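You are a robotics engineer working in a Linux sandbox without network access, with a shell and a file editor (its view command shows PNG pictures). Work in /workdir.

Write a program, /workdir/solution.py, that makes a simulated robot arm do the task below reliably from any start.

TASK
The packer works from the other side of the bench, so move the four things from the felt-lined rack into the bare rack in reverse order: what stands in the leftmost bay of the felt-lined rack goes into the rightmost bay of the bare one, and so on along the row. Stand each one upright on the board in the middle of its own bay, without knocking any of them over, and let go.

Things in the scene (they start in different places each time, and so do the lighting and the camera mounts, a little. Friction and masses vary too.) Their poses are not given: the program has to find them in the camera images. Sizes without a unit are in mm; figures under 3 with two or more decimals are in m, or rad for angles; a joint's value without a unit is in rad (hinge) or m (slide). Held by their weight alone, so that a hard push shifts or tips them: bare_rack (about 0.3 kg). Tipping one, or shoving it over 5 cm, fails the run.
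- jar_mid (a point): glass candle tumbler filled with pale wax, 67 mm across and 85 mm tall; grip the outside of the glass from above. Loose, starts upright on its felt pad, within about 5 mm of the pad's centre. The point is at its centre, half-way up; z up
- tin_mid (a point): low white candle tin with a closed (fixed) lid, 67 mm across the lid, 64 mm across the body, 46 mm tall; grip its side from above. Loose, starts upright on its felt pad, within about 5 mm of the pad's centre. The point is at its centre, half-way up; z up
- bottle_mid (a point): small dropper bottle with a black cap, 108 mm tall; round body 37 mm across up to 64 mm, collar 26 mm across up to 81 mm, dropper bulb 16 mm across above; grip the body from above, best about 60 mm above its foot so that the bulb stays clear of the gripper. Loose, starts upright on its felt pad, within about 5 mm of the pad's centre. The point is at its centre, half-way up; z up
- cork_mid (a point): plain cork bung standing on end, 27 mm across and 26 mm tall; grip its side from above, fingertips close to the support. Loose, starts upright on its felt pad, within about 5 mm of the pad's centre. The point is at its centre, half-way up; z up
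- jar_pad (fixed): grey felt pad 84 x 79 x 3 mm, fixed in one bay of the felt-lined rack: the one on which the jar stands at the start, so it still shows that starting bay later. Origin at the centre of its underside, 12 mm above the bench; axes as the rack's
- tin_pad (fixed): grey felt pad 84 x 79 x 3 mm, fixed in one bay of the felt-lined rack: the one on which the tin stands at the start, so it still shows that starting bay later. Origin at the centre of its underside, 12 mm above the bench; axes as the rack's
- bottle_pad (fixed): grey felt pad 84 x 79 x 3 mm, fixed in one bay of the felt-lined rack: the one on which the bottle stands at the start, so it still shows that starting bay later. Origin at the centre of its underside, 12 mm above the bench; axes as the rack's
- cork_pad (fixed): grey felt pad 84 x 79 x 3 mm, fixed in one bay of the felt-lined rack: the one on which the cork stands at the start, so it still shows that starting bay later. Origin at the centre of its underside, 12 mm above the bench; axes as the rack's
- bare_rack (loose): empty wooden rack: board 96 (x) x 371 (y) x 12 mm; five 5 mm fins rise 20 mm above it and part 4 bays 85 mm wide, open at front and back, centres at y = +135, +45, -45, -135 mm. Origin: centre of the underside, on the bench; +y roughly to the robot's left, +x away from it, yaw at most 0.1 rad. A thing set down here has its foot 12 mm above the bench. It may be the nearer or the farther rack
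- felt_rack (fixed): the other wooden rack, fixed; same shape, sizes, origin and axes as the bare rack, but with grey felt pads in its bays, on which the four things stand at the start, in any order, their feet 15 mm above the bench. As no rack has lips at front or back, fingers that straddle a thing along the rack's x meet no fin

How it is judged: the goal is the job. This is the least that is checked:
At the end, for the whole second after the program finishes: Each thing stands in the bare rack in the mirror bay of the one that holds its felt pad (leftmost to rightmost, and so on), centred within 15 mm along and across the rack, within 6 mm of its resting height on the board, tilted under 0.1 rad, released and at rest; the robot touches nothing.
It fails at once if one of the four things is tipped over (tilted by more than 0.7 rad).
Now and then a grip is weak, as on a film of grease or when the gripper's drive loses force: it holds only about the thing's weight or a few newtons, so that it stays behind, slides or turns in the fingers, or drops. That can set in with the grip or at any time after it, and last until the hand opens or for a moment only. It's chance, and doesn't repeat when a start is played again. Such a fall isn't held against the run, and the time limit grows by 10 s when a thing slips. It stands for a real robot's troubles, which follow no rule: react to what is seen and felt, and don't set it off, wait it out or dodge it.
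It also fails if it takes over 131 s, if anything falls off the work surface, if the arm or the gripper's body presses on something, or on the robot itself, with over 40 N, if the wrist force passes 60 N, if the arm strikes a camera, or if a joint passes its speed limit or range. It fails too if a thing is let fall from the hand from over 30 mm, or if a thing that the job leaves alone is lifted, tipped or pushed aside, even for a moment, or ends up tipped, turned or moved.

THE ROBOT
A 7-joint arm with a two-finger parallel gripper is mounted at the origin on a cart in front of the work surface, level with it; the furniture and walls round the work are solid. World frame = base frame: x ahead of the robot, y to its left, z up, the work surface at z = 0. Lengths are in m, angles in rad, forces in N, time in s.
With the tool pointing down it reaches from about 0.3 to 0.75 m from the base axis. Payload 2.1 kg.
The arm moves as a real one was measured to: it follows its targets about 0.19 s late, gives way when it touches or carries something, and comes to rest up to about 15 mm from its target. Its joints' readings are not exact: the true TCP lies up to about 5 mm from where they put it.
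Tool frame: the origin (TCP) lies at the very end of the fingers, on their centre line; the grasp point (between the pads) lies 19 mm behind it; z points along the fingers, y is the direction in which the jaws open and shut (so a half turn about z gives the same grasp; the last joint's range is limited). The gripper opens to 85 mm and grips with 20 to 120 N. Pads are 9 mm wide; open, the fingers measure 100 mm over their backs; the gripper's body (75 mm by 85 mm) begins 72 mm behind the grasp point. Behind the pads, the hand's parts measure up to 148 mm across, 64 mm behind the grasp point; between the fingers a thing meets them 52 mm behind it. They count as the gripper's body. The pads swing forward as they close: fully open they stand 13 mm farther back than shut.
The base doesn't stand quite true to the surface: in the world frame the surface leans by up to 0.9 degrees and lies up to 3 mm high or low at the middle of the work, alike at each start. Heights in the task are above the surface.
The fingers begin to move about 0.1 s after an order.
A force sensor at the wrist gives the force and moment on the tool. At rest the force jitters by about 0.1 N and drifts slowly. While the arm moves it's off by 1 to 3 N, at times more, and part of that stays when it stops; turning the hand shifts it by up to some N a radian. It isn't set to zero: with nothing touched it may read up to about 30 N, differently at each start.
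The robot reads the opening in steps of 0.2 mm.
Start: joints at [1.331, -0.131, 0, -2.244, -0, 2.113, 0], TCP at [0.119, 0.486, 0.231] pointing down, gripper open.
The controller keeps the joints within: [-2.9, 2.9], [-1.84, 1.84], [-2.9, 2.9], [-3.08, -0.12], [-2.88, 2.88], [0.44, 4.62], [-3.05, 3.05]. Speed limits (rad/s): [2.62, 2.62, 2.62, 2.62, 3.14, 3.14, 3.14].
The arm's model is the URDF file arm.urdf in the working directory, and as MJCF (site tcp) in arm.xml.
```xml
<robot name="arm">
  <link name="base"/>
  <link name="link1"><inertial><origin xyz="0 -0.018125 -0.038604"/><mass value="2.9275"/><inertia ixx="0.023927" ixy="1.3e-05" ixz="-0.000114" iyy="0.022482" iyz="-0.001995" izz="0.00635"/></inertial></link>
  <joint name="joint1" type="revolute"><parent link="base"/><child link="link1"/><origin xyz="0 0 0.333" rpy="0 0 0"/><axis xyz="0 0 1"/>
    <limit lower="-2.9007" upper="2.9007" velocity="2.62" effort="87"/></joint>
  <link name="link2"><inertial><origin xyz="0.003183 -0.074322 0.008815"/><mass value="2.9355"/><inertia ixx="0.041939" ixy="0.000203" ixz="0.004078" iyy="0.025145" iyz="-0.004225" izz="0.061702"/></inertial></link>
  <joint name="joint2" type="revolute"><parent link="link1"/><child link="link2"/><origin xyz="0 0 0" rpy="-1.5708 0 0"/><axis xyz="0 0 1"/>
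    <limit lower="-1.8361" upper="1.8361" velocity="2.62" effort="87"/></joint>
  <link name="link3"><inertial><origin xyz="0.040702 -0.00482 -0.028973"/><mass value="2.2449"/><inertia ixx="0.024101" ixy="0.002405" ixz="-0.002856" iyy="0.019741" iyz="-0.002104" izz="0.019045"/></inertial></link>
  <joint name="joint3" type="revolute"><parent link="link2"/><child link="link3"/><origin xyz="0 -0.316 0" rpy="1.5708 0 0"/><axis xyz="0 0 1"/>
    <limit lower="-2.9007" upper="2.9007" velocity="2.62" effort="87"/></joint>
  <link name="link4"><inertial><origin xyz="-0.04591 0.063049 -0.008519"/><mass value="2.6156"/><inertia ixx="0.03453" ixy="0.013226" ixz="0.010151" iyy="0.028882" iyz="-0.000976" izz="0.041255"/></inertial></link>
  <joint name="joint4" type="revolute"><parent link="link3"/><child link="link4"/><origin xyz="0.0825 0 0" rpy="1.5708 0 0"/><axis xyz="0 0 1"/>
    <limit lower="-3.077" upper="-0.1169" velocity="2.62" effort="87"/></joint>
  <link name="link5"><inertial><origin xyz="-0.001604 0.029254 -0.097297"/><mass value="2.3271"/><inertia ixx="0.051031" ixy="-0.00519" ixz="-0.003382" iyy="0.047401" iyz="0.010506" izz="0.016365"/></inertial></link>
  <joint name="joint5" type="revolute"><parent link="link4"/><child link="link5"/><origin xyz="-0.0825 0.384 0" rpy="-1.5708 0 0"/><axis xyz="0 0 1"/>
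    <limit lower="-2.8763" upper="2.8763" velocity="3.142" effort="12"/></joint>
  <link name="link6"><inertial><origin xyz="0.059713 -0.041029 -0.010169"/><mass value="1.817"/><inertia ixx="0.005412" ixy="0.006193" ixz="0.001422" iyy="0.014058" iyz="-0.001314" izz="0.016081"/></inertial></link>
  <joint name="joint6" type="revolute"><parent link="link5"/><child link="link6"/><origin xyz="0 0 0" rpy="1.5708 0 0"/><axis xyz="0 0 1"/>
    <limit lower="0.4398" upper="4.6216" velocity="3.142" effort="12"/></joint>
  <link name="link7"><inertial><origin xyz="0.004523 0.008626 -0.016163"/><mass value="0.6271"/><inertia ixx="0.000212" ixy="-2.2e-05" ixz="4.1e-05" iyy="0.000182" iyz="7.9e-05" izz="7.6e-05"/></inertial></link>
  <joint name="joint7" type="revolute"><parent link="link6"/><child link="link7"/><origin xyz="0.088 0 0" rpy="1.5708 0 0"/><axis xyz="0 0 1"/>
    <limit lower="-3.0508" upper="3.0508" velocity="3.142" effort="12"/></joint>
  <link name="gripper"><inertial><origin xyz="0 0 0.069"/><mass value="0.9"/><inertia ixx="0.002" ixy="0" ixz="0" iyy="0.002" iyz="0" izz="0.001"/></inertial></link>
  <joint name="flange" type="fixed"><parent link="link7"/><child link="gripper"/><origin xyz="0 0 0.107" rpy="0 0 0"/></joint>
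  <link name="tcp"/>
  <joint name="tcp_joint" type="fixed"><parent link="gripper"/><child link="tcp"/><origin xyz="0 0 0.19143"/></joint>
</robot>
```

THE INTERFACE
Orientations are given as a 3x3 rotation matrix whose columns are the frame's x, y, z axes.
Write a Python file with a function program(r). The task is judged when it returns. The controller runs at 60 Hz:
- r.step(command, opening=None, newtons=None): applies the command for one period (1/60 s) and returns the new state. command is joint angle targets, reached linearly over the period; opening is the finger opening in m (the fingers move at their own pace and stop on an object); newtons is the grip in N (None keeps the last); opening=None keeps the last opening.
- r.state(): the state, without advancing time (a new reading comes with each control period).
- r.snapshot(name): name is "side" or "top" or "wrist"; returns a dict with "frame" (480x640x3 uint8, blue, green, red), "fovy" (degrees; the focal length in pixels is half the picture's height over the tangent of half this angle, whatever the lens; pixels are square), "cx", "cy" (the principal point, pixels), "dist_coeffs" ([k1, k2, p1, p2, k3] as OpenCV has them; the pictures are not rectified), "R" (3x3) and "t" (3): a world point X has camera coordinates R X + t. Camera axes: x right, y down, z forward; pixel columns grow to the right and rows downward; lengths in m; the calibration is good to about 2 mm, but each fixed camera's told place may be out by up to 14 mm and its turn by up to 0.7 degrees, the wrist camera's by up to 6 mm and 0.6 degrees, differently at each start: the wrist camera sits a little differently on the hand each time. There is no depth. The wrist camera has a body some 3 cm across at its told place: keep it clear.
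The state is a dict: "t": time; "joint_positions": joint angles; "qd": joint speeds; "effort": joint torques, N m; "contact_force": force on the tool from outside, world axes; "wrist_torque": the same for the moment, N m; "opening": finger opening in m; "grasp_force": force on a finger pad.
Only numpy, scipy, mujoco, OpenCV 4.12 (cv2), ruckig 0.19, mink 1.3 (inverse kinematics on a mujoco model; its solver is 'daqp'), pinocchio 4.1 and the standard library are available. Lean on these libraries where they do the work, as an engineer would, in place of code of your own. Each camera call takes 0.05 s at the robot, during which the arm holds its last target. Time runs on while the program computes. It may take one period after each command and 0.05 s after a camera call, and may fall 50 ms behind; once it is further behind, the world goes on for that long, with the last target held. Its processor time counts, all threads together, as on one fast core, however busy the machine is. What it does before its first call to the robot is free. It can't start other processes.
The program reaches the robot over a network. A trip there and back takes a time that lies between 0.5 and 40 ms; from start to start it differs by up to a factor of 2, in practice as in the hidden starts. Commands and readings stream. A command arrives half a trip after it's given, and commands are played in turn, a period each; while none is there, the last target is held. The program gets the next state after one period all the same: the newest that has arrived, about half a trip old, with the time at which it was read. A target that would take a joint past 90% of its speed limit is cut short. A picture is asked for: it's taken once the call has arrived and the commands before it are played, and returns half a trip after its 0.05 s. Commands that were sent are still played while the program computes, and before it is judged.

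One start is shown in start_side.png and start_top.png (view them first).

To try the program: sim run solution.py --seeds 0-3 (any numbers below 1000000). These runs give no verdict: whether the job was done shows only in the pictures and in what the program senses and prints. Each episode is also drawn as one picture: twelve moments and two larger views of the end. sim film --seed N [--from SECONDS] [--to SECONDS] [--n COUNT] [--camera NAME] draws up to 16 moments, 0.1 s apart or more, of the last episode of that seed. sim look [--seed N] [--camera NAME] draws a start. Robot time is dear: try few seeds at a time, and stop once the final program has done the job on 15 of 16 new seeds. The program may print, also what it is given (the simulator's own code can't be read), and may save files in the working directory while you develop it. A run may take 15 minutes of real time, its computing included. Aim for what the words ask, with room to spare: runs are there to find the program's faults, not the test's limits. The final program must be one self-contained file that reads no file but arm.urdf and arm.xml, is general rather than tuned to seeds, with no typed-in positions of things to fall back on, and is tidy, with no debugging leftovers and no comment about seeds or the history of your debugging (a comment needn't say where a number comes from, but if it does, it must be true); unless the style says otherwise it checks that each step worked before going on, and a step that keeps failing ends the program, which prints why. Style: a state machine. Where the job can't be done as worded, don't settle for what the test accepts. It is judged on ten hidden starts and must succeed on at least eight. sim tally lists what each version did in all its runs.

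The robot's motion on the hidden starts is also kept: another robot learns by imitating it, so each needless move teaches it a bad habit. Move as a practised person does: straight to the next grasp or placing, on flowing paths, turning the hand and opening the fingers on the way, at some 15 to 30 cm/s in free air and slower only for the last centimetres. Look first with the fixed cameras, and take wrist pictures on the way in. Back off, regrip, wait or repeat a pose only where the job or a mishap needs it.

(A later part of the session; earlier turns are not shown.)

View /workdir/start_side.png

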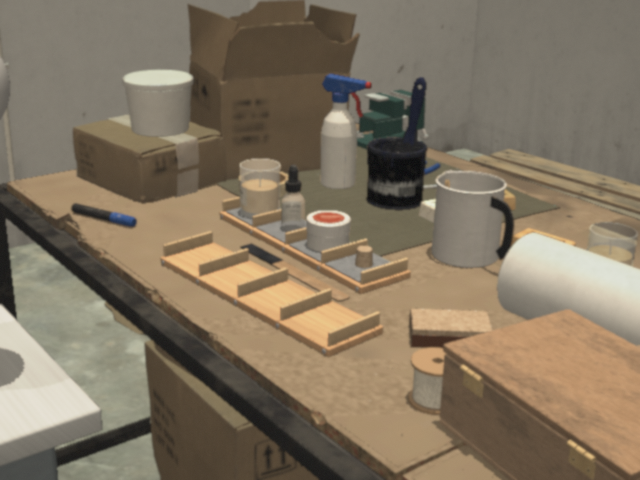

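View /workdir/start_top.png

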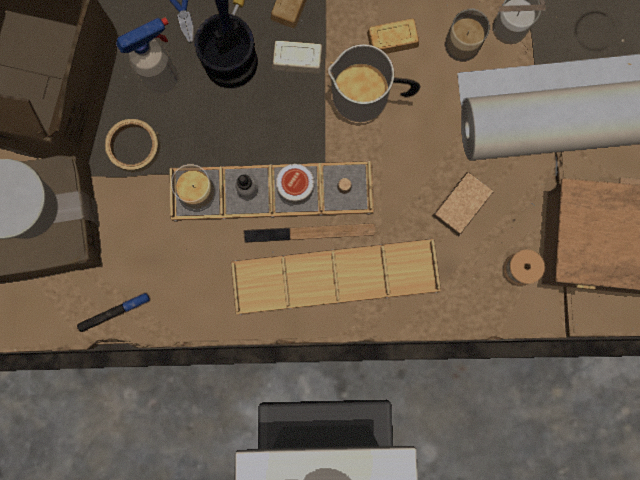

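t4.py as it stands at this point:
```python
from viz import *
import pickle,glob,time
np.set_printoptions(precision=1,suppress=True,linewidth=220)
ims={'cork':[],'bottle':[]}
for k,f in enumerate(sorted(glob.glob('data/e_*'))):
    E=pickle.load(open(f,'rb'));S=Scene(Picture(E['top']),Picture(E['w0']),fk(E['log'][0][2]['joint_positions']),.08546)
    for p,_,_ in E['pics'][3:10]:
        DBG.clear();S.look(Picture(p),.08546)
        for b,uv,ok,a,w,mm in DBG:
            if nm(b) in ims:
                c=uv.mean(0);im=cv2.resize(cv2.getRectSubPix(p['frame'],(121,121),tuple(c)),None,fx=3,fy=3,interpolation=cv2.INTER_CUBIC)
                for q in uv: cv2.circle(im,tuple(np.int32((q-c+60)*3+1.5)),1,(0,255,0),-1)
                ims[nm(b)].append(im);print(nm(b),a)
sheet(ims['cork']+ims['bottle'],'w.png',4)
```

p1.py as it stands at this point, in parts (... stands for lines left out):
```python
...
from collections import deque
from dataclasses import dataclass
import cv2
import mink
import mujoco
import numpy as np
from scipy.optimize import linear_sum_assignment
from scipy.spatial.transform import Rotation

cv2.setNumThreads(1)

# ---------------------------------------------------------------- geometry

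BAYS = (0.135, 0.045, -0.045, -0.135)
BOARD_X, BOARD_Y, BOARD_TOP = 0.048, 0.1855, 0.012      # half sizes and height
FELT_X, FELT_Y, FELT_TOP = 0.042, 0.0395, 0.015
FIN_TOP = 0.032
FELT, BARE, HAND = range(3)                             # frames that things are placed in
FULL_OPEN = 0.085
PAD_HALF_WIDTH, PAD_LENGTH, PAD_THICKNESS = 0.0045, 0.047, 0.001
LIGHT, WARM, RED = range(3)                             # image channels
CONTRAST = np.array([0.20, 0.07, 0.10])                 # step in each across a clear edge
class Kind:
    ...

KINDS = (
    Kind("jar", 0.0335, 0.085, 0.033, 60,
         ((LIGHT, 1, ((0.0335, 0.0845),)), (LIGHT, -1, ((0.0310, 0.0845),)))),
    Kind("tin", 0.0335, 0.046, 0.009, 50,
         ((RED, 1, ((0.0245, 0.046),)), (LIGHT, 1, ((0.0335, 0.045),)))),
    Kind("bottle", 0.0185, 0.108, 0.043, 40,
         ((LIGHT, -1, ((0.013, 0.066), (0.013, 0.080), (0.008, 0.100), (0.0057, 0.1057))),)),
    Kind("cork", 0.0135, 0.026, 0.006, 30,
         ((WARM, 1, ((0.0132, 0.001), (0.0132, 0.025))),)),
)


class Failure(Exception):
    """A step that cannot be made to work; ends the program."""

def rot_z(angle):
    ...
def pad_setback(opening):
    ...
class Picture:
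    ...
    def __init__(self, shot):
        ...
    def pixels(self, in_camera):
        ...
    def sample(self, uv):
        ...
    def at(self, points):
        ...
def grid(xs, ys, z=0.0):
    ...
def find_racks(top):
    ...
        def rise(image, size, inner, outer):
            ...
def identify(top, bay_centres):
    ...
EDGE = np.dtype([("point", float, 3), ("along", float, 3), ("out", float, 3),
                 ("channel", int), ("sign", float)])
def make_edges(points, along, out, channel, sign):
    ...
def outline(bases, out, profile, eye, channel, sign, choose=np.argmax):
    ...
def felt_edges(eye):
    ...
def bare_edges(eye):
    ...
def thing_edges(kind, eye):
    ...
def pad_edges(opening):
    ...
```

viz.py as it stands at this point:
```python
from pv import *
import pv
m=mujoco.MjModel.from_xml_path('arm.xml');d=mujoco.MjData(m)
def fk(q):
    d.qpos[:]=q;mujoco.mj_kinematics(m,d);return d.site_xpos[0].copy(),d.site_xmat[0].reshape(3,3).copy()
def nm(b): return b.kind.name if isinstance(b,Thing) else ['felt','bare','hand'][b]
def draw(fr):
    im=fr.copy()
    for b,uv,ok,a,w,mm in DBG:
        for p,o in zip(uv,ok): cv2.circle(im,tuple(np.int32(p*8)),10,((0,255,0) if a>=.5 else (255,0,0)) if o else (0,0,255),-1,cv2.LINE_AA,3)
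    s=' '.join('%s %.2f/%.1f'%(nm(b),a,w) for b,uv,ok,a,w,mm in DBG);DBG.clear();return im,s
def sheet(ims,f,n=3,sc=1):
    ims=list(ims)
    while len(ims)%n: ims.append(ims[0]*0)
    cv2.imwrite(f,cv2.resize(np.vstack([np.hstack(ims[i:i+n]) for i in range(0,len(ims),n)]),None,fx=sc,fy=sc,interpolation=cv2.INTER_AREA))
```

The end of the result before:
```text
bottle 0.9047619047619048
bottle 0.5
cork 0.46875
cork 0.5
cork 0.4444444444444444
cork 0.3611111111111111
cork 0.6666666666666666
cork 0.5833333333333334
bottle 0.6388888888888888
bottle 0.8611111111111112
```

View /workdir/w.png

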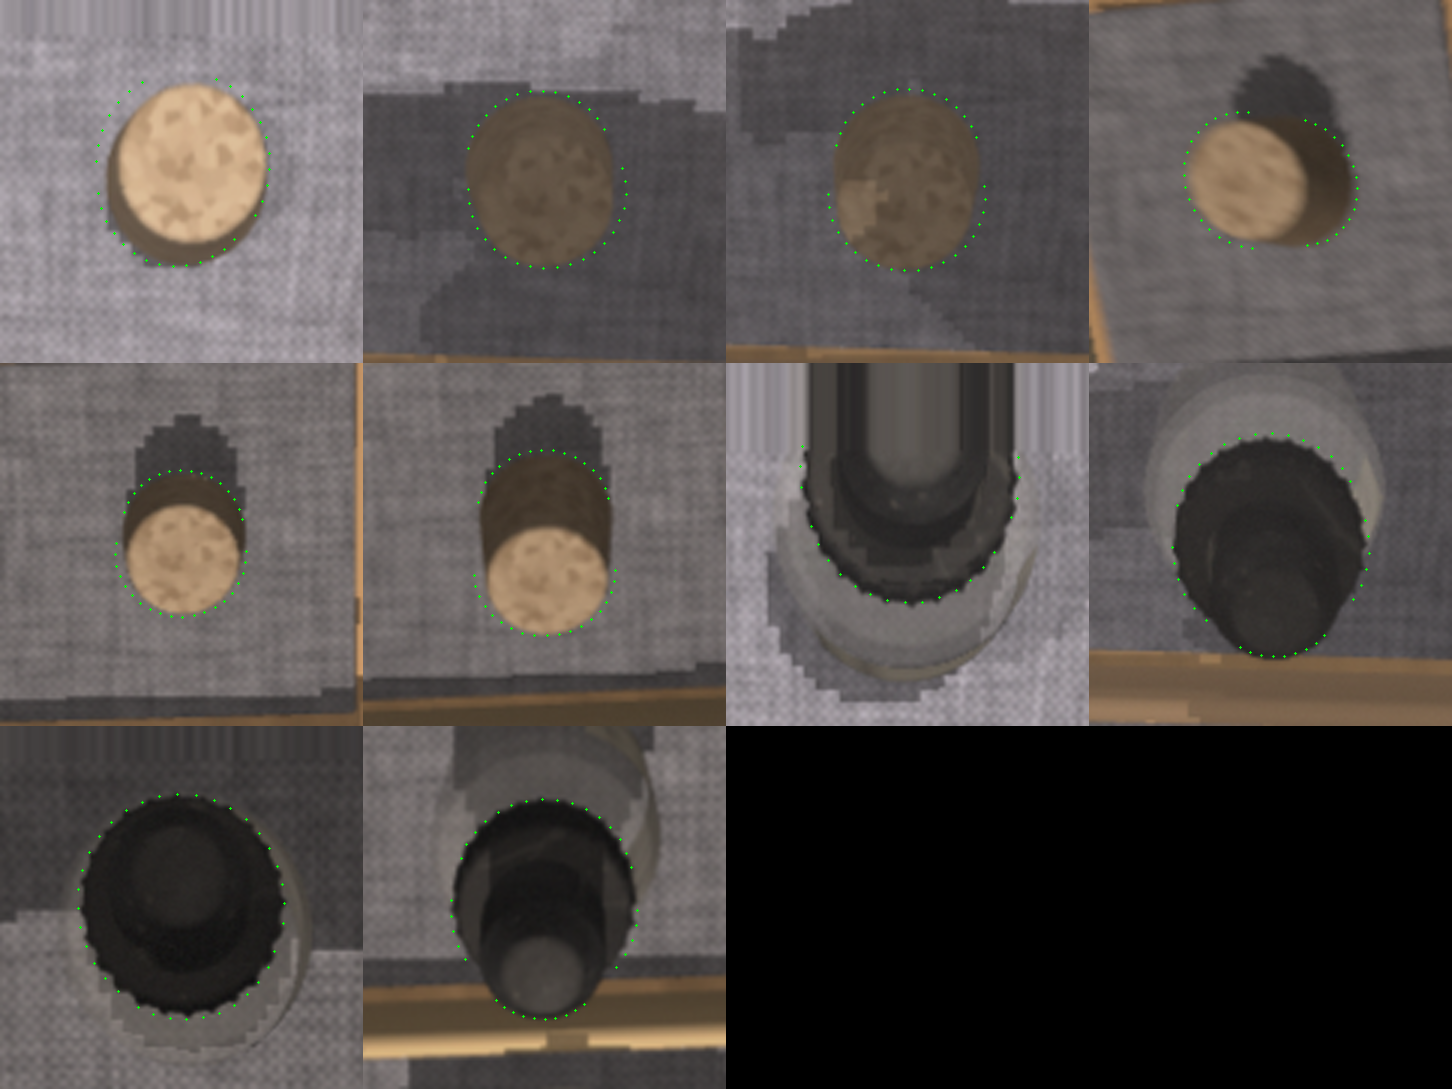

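```bash
cd /workdir; sed -i 's/((0.0132, 0.001), (0.0132, 0.025))/((0.0133, 0.0005), (0.0116, 0.0255))/; s/((0.013, 0.066), (0.013, 0.080), (0.008, 0.100), (0.0057, 0.1057))/((0.0126, 0.066), (0.0125, 0.08), (0.0078, 0.102), (0.005, 0.107))/' p1.py; sh mk.sh; python t4.py | tr '\n' ' '
cat > p3.py <<'E'


# ---------------------------------------------------------------- arm

PERIOD = 1 / 60
FAST, BRISK, SLOW, CREEP = 0.26, 0.17, 0.07, 0.025

# The arm's servo, as identified from recorded motion: joint and flange springs and dampers.
JOINT_STIFFNESS = np.diag([40.0, 30, 50, 25, 35, 25, 10])
JOINT_DAMPING = np.diag([6.0, 7.3, 8, 6, 3, 2.6, 1.4])
FLANGE_STIFFNESS = np.repeat([400.0, 15.0], 3)
FLANGE_DAMPING = np.repeat([35.0, 2.0], 3)
FRICTION = np.array([0.5, 0.9, 0.4, 0.7, 0.3, 0.55, 0.38])
SERVO_DELAY = 4             # periods from a command to its showing in the readings


class Arm:
    """Steers the pose (x, y, z, yaw) of the downward-pointing tool.

    A lead point runs along straight legs; its moving average, which has round corners and
    gentle starts and stops, is the path that the arm is made to follow.
    """

    def __init__(self):
        self.model = mujoco.MjModel.from_xml_path("arm.xml")
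        self.data = mujoco.MjData(self.model)
        self.ik = mink.Configuration(self.model)
        self.tool_task = mink.FrameTask("tcp", "site", 1.0, 1.0)
        self.elbow_task = mink.PostureTask(self.model, [0, 0, 0.02, 0, 0, 0, 0])
        self.elbow_task.set_target(np.zeros(7))
        window = np.hanning(29)[1:-1]
        self.window = window / window.sum()
        self.legs = deque()
        self.opening, self.newtons = FULL_OPEN, None

    def connect(self, robot):
        self.robot = robot
        self.read(robot.state())
        joints = self.state["joint_positions"]
        self.ik.update(joints)
        self.lead = np.array([*self.position, np.arctan2(*self.rotation[1::-1, 0])])
        self.trail = deque([self.lead] * len(self.window), len(self.window))
        self.planned = deque([joints] * (SERVO_DELAY + 1), SERVO_DELAY + 1)
        self.friction, self.trim = np.zeros(7), np.zeros(7)
        self.trimming = True

    def read(self, state):
        self.state = state
        self.data.qpos[:] = state["joint_positions"]
        mujoco.mj_kinematics(self.model, self.data)
        self.position = self.data.site_xpos[0].copy()
        self.rotation = self.data.site_xmat[0].reshape(3, 3).copy()

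    @property
    def time(self):
        return self.state["t"]

    def go(self, legs):
        """Replace the rest of the route by legs of (pose, speed)."""
        self.legs = deque((np.array(pose), speed) for pose, speed in legs)

    def shift(self, offset):
        """Move the rest of the route sideways, as a smooth correction."""
        self.lead = self.lead + offset
        self.go([(pose + offset, speed) for pose, speed in self.legs])

    def halt(self):
        """Stop where the hand is now."""
        self.legs.clear()
        self.lead = np.array([*(self.window @ self.trail)[:2], self.position[2], self.lead[3]])
        self.trail.extend([self.lead] * len(self.window))
        self.planned.extend([self.solve(self.lead)] * len(self.planned))

    def solve(self, pose):
        self.tool_task.set_target(mink.SE3.from_rotation_and_translation(
            mink.SO3.from_matrix(rot_z(pose[3]) @ FLIP), pose[:3]))
        for _ in range(2):
            velocity = mink.solve_ik(self.ik, [self.tool_task, self.elbow_task], 1.0, "daqp", 1e-8)
            self.ik.integrate_inplace(velocity, 1.0)
        return self.ik.q

    def advance(self):
        """Move the plan on by one period."""
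        time = PERIOD
        while self.legs and time > 0:
            pose, speed = self.legs[0]
            span = pose - self.lead
            needs = max(np.linalg.norm(span[:3]) / speed, abs(span[3]) / 1.2)
            self.lead = self.legs.popleft()[0] if needs <= time else self.lead + span * time / needs
            time -= needs
        self.trail.append(self.lead)
        self.planned.append(self.solve(self.window @ self.trail))
        turn = self.planned[-1] - self.planned[-2]
        self.friction += (np.sign(turn) - self.friction) * -np.expm1(-np.abs(turn) / 0.001)

    def step(self, periods=1):
        """Send one command, with the plan moved on by `periods`."""
        for _ in range(periods):
            self.advance()
        joints = self.planned[-1]
        speed = (joints - self.planned[-2]) / PERIOD
        acceleration = (joints - 2 * self.planned[-2] + self.planned[-3]) / PERIOD ** 2
        jacobian = np.zeros((6, 7))
        mujoco.mj_comPos(self.model, self.data)
        mujoco.mj_jacBody(self.model, self.data, jacobian[:3], jacobian[3:],
                          self.model.body("gripper").id)
        torque = np.zeros(7)
        mujoco.mj_makeM(self.model, self.data)
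        mujoco.mj_mulM(self.model, self.data, torque, acceleration)
        torque += (JOINT_DAMPING + jacobian.T * FLANGE_DAMPING @ jacobian) @ speed
        torque += FRICTION * self.friction
        stiffness = JOINT_STIFFNESS + jacobian.T * FLANGE_STIFFNESS @ jacobian

        # Being early or late along the path is no error to correct.
        error = self.planned[0] - self.state["joint_positions"]
        heading = (self.planned[1] - self.planned[0]) / PERIOD
        error -= heading * (heading @ error) / (heading @ heading + 0.15 ** 2)
        if self.trimming:
            self.trim = np.clip(self.trim + 3.0 * PERIOD * error, -0.04, 0.04)
        command = joints + np.linalg.solve(stiffness, torque) + self.trim + 0.7 * error
        self.read(self.robot.step(command, self.opening, self.newtons))

    def picture(self, camera):
        """Take a picture on the move; the target held meanwhile is that of the pause's middle."""
        self.step(3)
        picture = Picture(self.robot.snapshot(camera))
        for _ in range(2):
            self.advance()
        return picture


# ---------------------------------------------------------------- routes

def plan_route(start, goal, floor, parts, obstacles):
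    """Points of a short, low route from above `start` to above `goal`, no lower than `floor`.

    parts: (half length, half width, rounding, underside above the TCP) of all that moves.
    obstacles: (x, y, radius, top) of all that stands.
    """
    start, goal = np.array(start[:2]), np.array(goal[:2])
    span = goal - start
    side = np.array([-span[1], span[0]]) / max(np.linalg.norm(span), 1e-6)
    t = np.linspace(0, 1, 41)[:, None]
    bends = (0, 0.04, -0.04, 0.08, -0.08, 0.12, -0.12)
    routes = np.array([start + t * span + side * 3 * t * (1 - t) * (a * (1 - t) + b * t)
                       for a in bends for b in bends])
    heights = np.full(routes.shape[:2], floor)
    for x, y, radius, top in obstacles:
        for half_x, half_y, rounding, underside in parts:
            gap = np.linalg.norm(np.maximum(np.abs(routes - (x, y)) - (half_x, half_y), 0), axis=2)
            over = gap < radius + rounding + 0.013
            heights[over] = np.maximum(heights[over], top + 0.018 - underside)
    strides = np.linalg.norm(np.diff(routes, axis=1, prepend=routes[:, :1]), axis=2)
    best = np.argmin(strides.sum(1) + 1.5 * heights.max(1))
    along, heights = strides[best].cumsum(), heights[best]
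    heights = np.max(heights - 0.7 * np.maximum(np.abs(along[:, None] - along) - 0.015, 0), axis=1)
    heights = np.minimum(np.maximum.accumulate(heights), np.maximum.accumulate(heights[::-1])[::-1])
    return np.column_stack([routes[best], heights])


def hand_parts(opening):
    """Fingers, linkage and body, for jaws that open along the racks' x."""
    return [(opening / 2 + 0.010, 0.010, 0.0, 0.0), (0.074, 0.018, 0.0, 0.055),
            (0.043, 0.043, 0.0, 0.090)]
E
cat > p4.py <<'E'


# ---------------------------------------------------------------- the job

class Job:
    """The state machine. Each state is a method that returns the next state, None at the end."""

    def __init__(self, robot):
        self.arm = Arm()
        self.arm.connect(robot)
        self.thing = None           # the one being moved
        self.unchecked = None       # the one just set down
        self.attempts = 0

    def run(self):
        state = self.survey
        while state:
            #STATE
            state = state()

    def look(self):
        picture = self.arm.picture("wrist")
        self.scene.look(picture, self.arm.state["opening"])

    def obstacles(self):
        return [(*self.scene.foot(t)[:2], t.kind.radius, self.scene.foot(t)[2] + t.kind.height)
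                for t in self.scene.things if t.frame != HAND]

    def grip_pose(self):
        thing = self.thing
        return np.array([*self.scene.foot(thing) + (0, 0, thing.kind.grip_height),
                         self.scene.yaw(thing.frame) + np.pi / 2])

    def place_pose(self):
        yaw = self.scene.yaw(BARE) + np.pi / 2
        bay = self.scene.target(BARE, (0, BAYS[self.thing.goal_bay], BOARD_TOP))
        return np.array([*bay - rot_z(yaw) @ self.scene.x[self.thing.slot], yaw])

    def legs_along(self, route, yaw):
        yaws = np.linspace(self.arm.lead[3], yaw, len(route))
        return [((*point, yaw), FAST if i else BRISK) for i, (point, yaw) in enumerate(zip(route, yaws))]

    def survey(self):
        arm = self.arm
        top, wrist = (Picture(arm.robot.snapshot(name)) for name in ("top", "wrist"))
        self.scene = Scene(top, wrist, (arm.position, arm.rotation), arm.state["opening"])
        print("felt rack, left to right:", ", ".join(t.kind.name for t in self.scene.things))
        self.queue = deque(self.scene.things[bay] for bay in (0, 3, 1, 2))
        return self.reach

    def reach(self):
        arm, scene = self.arm, self.scene
        first = self.thing is None
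        thing = self.thing = self.queue[0]
        goal = self.grip_pose()
        opening = min(FULL_OPEN, 2 * thing.kind.radius + 0.030)
        top = scene.foot(thing)[2] + thing.kind.height
        if first:
            route = np.linspace(arm.lead[:3], (*goal[:2], 0.18), 10)
            looks = deque((0.13, 0.07, 0.015))
        else:
            route = plan_route(arm.lead, goal, max(top + 0.025, 0.09),
                               hand_parts(max(opening, arm.opening)), self.obstacles())
            looks = deque((0.06, 0.01))
        arm.go(self.legs_along(route, goal[3])
               + [(goal + (0, 0, 0.012, 0), BRISK), (goal, SLOW)])
        while arm.legs or np.linalg.norm(arm.position - goal[:3]) > 0.003 and arm.trail[0] is not arm.lead:
            arm.step()
            placed = self.unchecked
            distance = np.linalg.norm(arm.position[:2] - goal[:2])
            if placed and arm.position[2] > scene.foot(placed)[2] + placed.kind.height + 0.005:
                self.look()
                print(placed.kind.name, placed.located, scene.x[placed.slot] - (0, BAYS[placed.goal_bay], BOARD_TOP))
                self.unchecked = None
                arm.opening = opening
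            elif looks and distance < looks[0]:
                looks.popleft()
                self.look()
                if not looks:
                    arm.opening = opening
            else:
                continue
            arm.shift(self.grip_pose() - goal)
            goal = self.grip_pose()
        return self.grip

    def grip(self):
        arm, scene, thing = self.arm, self.scene, self.thing
        arm.opening, arm.newtons = 0.0, thing.kind.newtons
        start, openings = arm.time, deque(maxlen=6)
        while arm.time < start + 0.3 or np.ptp(openings) > 0.0003:
            arm.step()
            openings.append(arm.state["opening"])
        foot = rot_z(arm.lead[3]).T @ (scene.foot(thing) - arm.position)
        print("grip", thing.kind.name, thing.located, foot, arm.state["opening"], arm.state["grasp_force"])
        scene.move(thing, HAND, (foot[0], 0, foot[2]), (0.001, 0.001, 0.001))
        return self.carry

    def carry(self):
        arm, scene, thing = self.arm, self.scene, self.thing
        goal = self.place_pose()
        below = -scene.x[thing.slot][2]
        parts = hand_parts(2 * thing.kind.radius) + [(0, 0, thing.kind.radius, -below)]
        floor = max(goal[2], arm.lead[2] - 0.003) + FIN_TOP - BOARD_TOP + 0.016
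        route = plan_route(arm.lead, goal, floor, parts, self.obstacles())
        arm.go(self.legs_along(route, goal[3]) + [(goal + (0, 0, 0.008, 0), BRISK), (goal - (0, 0, 0.008, 0), CREEP)])
        looked = False
        while arm.position[2] > goal[2] + 0.008 or np.linalg.norm(arm.position[:2] - goal[:2]) > 0.02:
            arm.step()
            if not looked and np.linalg.norm(arm.position[:2] - goal[:2]) < 0.04:
                looked = True
                self.look()
                arm.shift(self.place_pose() - goal)
                goal = self.place_pose()
        return self.set_down

    def set_down(self):
        arm, scene, thing = self.arm, self.scene, self.thing
        forces = deque([arm.state["contact_force"][2]], 14)
        while arm.trail[0] is not arm.lead:
            arm.step()
            forces.append(arm.state["contact_force"][2])
            if forces[-1] > np.median(forces) + 3:
                break
        print("down", arm.position - self.place_pose()[:3])
        arm.halt()
        return self.release

    def release(self):
        arm, scene, thing = self.arm, self.scene, self.thing
        foot = scene.in_rack(BARE, arm.position + rot_z(arm.lead[3]) @ scene.x[thing.slot])
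        arm.opening = min(FULL_OPEN, 2 * thing.kind.radius + 0.025)
        while arm.state["opening"] < 2 * thing.kind.radius + 0.004:
            arm.step()
        scene.move(thing, BARE, (*foot[:2], BOARD_TOP), (0.003, 0.003, 0.0005))
        self.unchecked = self.queue.popleft()
        return self.reach if self.queue else self.withdraw

    def withdraw(self):
        arm, scene, placed = self.arm, self.scene, self.unchecked
        arm.go([((*arm.lead[:2], 0.17, arm.lead[3]), BRISK)])
        while arm.trail[0] is not arm.lead or arm.legs:
            arm.step()
        self.look()
        print(placed.kind.name, placed.located, scene.x[placed.slot] - (0, BAYS[placed.goal_bay], BOARD_TOP))


def program(r):
    try:
        Job(r).run()
    except Failure as failure:
        print("stopped:", failure)
E
cat > rec.py <<'E'

import pickle as _pk, time as _tm
np.set_printoptions(precision=4,suppress=True,linewidth=200)
DBG=[];LOG=dict(steps=[],pics=[],states=[]);JOB=[]
class _R:
    def __init__(s,r): s.r=r
    def state(s): return s.r.state()
    def step(s,c,o=None,n=None):
        st=s.r.step(c,o,n);a=JOB[0].arm
        LOG['steps'].append((c,o,st,a.window@a.trail,a.planned[0],a.trim.copy()));return st
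    def snapshot(s,n):
        p=s.r.snapshot(n);DBG.append([]);LOG['pics'].append((n,s.r.state()['t'],p,DBG[-1]));return p
_prog=program
def program(r):
    try: _prog(_R(r))
    finally:
        name='%x'%(_tm.time_ns()//1000%0xfffffff);print('LOG',name)
        for p in LOG['pics']:
            p[2]['frame']=cv2.imencode('.png',p[2]['frame'],[cv2.IMWRITE_PNG_COMPRESSION,1])[1]
        _pk.dump(LOG,open(f'data/r_{name}.pkl','wb'))
E
cat > mk.sh <<'E'
cat p1.py p2.py > pv.py
sed -i 's/#DBG/DBG.append((body, project(self.x + root @ w), (clear > 0.3) \& (np.abs(measured - slope @ w) < 1.5), agreeing, np.linalg.norm(w), uv + offsets[peak][:, None] * normal))/; s/^cv2.setNumThreads(1)/cv2.setNumThreads(1);DBG=[]/' pv.py
cat p1.py p2.py p3.py p4.py | grep -v -e '#DBG' -e '#STATE' > solution.py
cat p1.py p2.py p3.py p4.py rec.py > dev.py
sed -i 's/#DBG/DBG[-1].append((body.kind.name if isinstance(body,Thing) else ["felt","bare","hand"][body], project(self.x + root @ w), (clear > 0.3) \& (np.abs(measured - slope @ w) < 1.5), agreeing, np.linalg.norm(w), self.x + root @ w))/; s/#STATE/JOB[:]=[self];LOG["states"].append((self.arm.time,state.__name__))/' dev.py
E
sed -i '/^from scipy.spatial/d' p1.py; sh mk.sh; sim run dev.py --seeds 0
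```

```text
bottle 1.0 bottle 1.0 cork 1.0 cork 1.0 cork 1.0 cork 1.0 cork 1.0 cork 1.0 bottle 1.0 bottle 1.0 seed 0: ran (23.95 s, 0.49 s of it while the program computed)
  peaks (forces smoothed over 0.04 s; joint_speed as a share of its limit): {'wrist_N': 8.65, 'joint_speed': 0.41}
  printed:
    felt rack, left to right: tin, bottle, cork, jar
    grip tin True [-0.0002  0.0012 -0.0104] 0.064529 56.258536662034544
    down [ 0.0005  0.0008 -0.0011]
    tin True [0.0022 0.0024 0.0001]
    grip jar True [ 0.0002  0.001  -0.0344] 0.065048 68.72112985547574
    down [-0.0001 -0.0009  0.0004]
    jar True [ 0.0011 -0.      0.0004]
    grip bottle True [ 0.0002  0.0003 -0.0439] 0.033216 40.1299165841192
    down [ 0.0005  0.0006 -0.0005]
    bottle True [ 0.0021  0.0009 -0.0002]
    grip cork True [-0.0002  0.0001 -0.0059] 0.021971 29.350474865568685
    down [-0.0009 -0.0002  0.0011]
    cork False [-0.0008 -0.0002  0.    ]
    LOG e39d335
seed 0 drawn, picture: /workdir/pics/film_17_0.png
1 run
```

View /workdir/pics/film_17_0.png

```bash
cd /workdir; cat > show.py <<'E'
import sys,pickle,numpy as np,cv2,mujoco
np.set_printoptions(precision=1,suppress=True,linewidth=220)
m=mujoco.MjModel.from_xml_path('arm.xml');d=mujoco.MjData(m)
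def fk(q):
    d.qpos[:]=q;mujoco.mj_kinematics(m,d);return d.site_xpos[0].copy(),d.site_xmat[0].reshape(3,3).copy()
def load(n): return pickle.load(open(f'data/r_{n}.pkl','rb'))
def plot(L,t0=0,t1=999):
    S=[s for s in L['steps'] if t0<=s[2]['t']<=t1];t=np.array([s[2]['t'] for s in S]);P=np.array([fk(s[2]['joint_positions'])[0] for s in S]);Rf=np.array([fk(s[4])[0] for s in S])
    V=[]
    for s in S:
        fk(s[2]['joint_positions']);mujoco.mj_comPos(m,d);j=np.zeros((3,7));mujoco.mj_jacSite(m,d,j,None,0);V.append(j@s[2]['qd'])
    V=np.array(V);F=np.array([s[2]['contact_force'] for s in S])-L['steps'][0][2]['contact_force']
    rows=[('pos mm (x-500,y,z)',(P-[.5,0,0])*1e3,-250,250),('err mm',(P-Rf)*1e3,-10,10),('speed mm/s, vz',np.c_[np.linalg.norm(V,axis=1),V[:,2]]*1e3,-200,350),('force',F,-10,10),('open,grasp',np.array([[s[2]['opening']*1e3,s[2]['grasp_force']] for s in S]),0,90)]
    W,H=1900,230;im=np.full((H*len(rows),W,3),255,np.uint8);X=lambda u:(u-t[0])/(t[-1]-t[0])*W
    for k,(n,y,a,b) in enumerate(rows):
        Y=lambda v:k*H+(b-np.clip(v,a,b))/(b-a)*H
        cv2.line(im,(0,int(Y(0))),(W,int(Y(0))),(180,)*3);cv2.line(im,(0,k*H),(W,k*H),(0,)*3);cv2.putText(im,f'{n} [{a},{b}]',(5,k*H+28),0,.5,(0,0,0))
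        for c,col in zip(y.T,[(0,0,255),(0,160,0),(255,0,0)]): cv2.polylines(im,[np.int32(np.c_[X(t),Y(c)])],False,col,1,cv2.LINE_AA)
    for u,n in L['states']: cv2.line(im,(int(X(u)),0),(int(X(u)),H*5),(200,)*3);cv2.putText(im,'%s%.1f'%(n[:3],u),(int(X(u)),12+(hash(n)%3)*22),0,.4,(0,0,0))
    for p in L['pics']: cv2.circle(im,(int(X(p[1])),2*H+8),4,(0,0,0),-1)
    cv2.imwrite('plot.png',im)
def pics(L,t0=0,t1=999,sc=.6,n=5):
    ims=[]
    for nme,t,p,D in L['pics']:
        if not t0<=t<=t1: continue
        im=cv2.imdecode(p['frame'],1)
        for b,uv,ok,a,w,x in D:
            for q,o in zip(uv,ok): cv2.circle(im,tuple(np.int32(q*8)),12,((0,255,0) if a>=.5 else (255,0,0)) if o else (0,0,255),-1,cv2.LINE_AA,3)
        cv2.putText(im,'%.1f'%t,(5,30),0,1,(255,255,255),2);ims.append(im)
        print('%.1f'%t,' '.join('%s %.2f/%.1f'%(b,a,w) for b,uv,ok,a,w,x in D),D[-1][5][12:18]*1e3 if D else '')
    while len(ims)%n: ims.append(ims[0]*0)
    cv2.imwrite('w.png',cv2.resize(np.vstack([np.hstack(ims[i:i+n]) for i in range(0,len(ims),n)]),None,fx=sc,fy=sc,interpolation=cv2.INTER_AREA))
if __name__=='__main__':
    L=load(sys.argv[1]);a=[float(x) for x in sys.argv[2:4]];plot(L,*a);pics(L,*a)
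E
python show.py e39d335
```

View /workdir/plot.png

View /workdir/w.png

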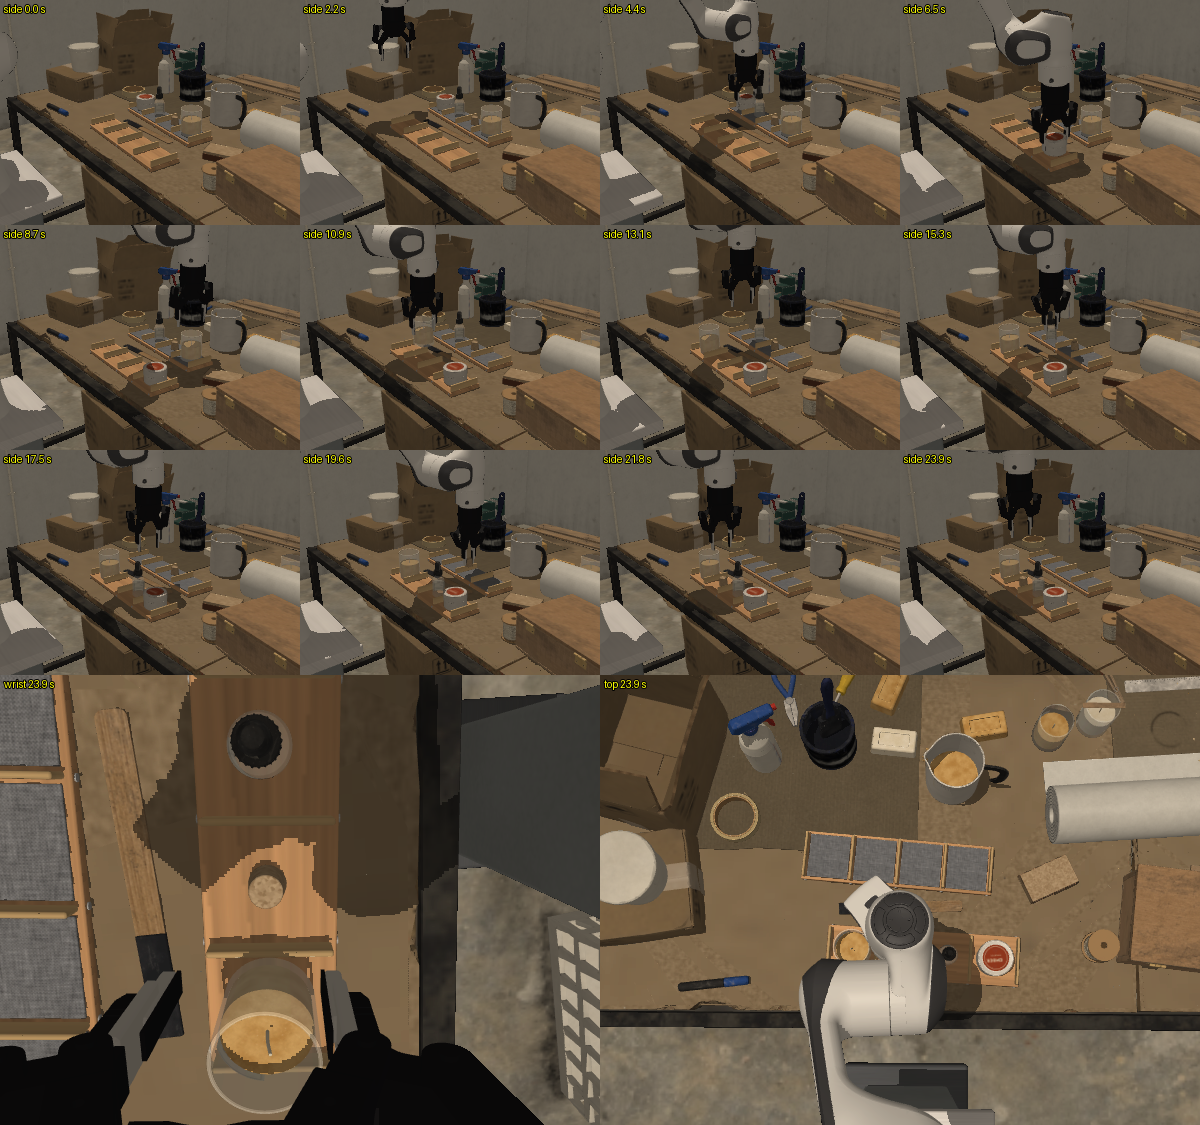

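```text
0.1  
0.1 felt 0.94/0.3 bare 1.00/0.4 hand 0.95/1.8 [ 0.   0.   0.   0.4 -0.4  0.4]
2.5 hand 0.95/0.6 felt 1.00/0.9 bare 0.94/0.9 tin 0.93/1.2 [ 0.   0.  -0.   2.1  9.6  2.1]
2.7 hand 0.95/0.3 felt 1.00/0.7 bare 0.71/1.5 tin 0.85/0.5 [ 0.2  0.3  0.3  1.4 14.9  2.2]
2.9 felt 1.00/0.8 bare 0.75/0.5 tin 0.79/0.3 bottle 1.00/1.4 [ 0.7  0.1  0.4  1.4 14.2  1.7]
6.3 bare 1.00/0.7 [ 0.9  0.4  0.4  1.4 14.1  2. ]
7.7 bare 0.86/1.6 tin 0.81/0.8 [ 1.1  1.4  0.5  1.3 14.1  2.2]
8.6 felt 1.00/0.2 bare 0.65/1.0 tin 0.81/2.1 jar 0.96/1.1 [ 0.9  1.6  0.8  1.4 16.1  0.6]
8.8 felt 1.00/0.5 jar 0.99/0.2 [ 1.3  1.7  0.8  1.4 16.   0.5]
11.1 bare 1.00/0.6 [ 1.2  1.7  0.4  1.4 15.   1.5]
12.4 bare 1.00/0.3 jar 1.00/1.3 [ 1.1  1.6 -0.   1.4 14.2  2.7]
13.2 felt 0.98/1.0 bottle 1.00/1.0 cork 1.00/1.8 jar 0.91/2.0 [ 0.5  0.5  0.   1.3 15.2  3.1]
13.4 felt 1.00/0.6 bottle 1.00/0.6 cork 1.00/0.2 [ 0.8  0.4  0.2  1.3 15.1  3.4]
15.8 felt 1.00/1.8 bare 1.00/1.2 tin 1.00/1.8 [ 0.4  1.  -0.9  1.4 15.3  2.2]
17.3 felt 1.00/0.3 bare 0.75/0.7 tin 1.00/1.0 bottle 1.00/0.8 [ 0.5  1.5 -0.7  1.3 16.1  2.5]
17.9 felt 0.96/1.2 bottle 1.00/0.8 cork 1.00/0.8 [ 1.1  0.9 -1.   1.2 15.7  2.9]
18.2 felt 0.96/0.7 cork 1.00/0.5 [ 1.4  0.8 -0.6  1.2 15.4  3. ]
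20.1 bare 1.00/0.7 bottle 0.94/0.9 [ 0.9  0.5 -0.3  1.2 15.6  2.7]
22.3 felt 1.00/1.9 bare 0.96/0.8 bottle 0.97/1.3 cork 0.03/1.4 [ 0.3  1.4 -1.2  0.9 15.4  3.2]
```

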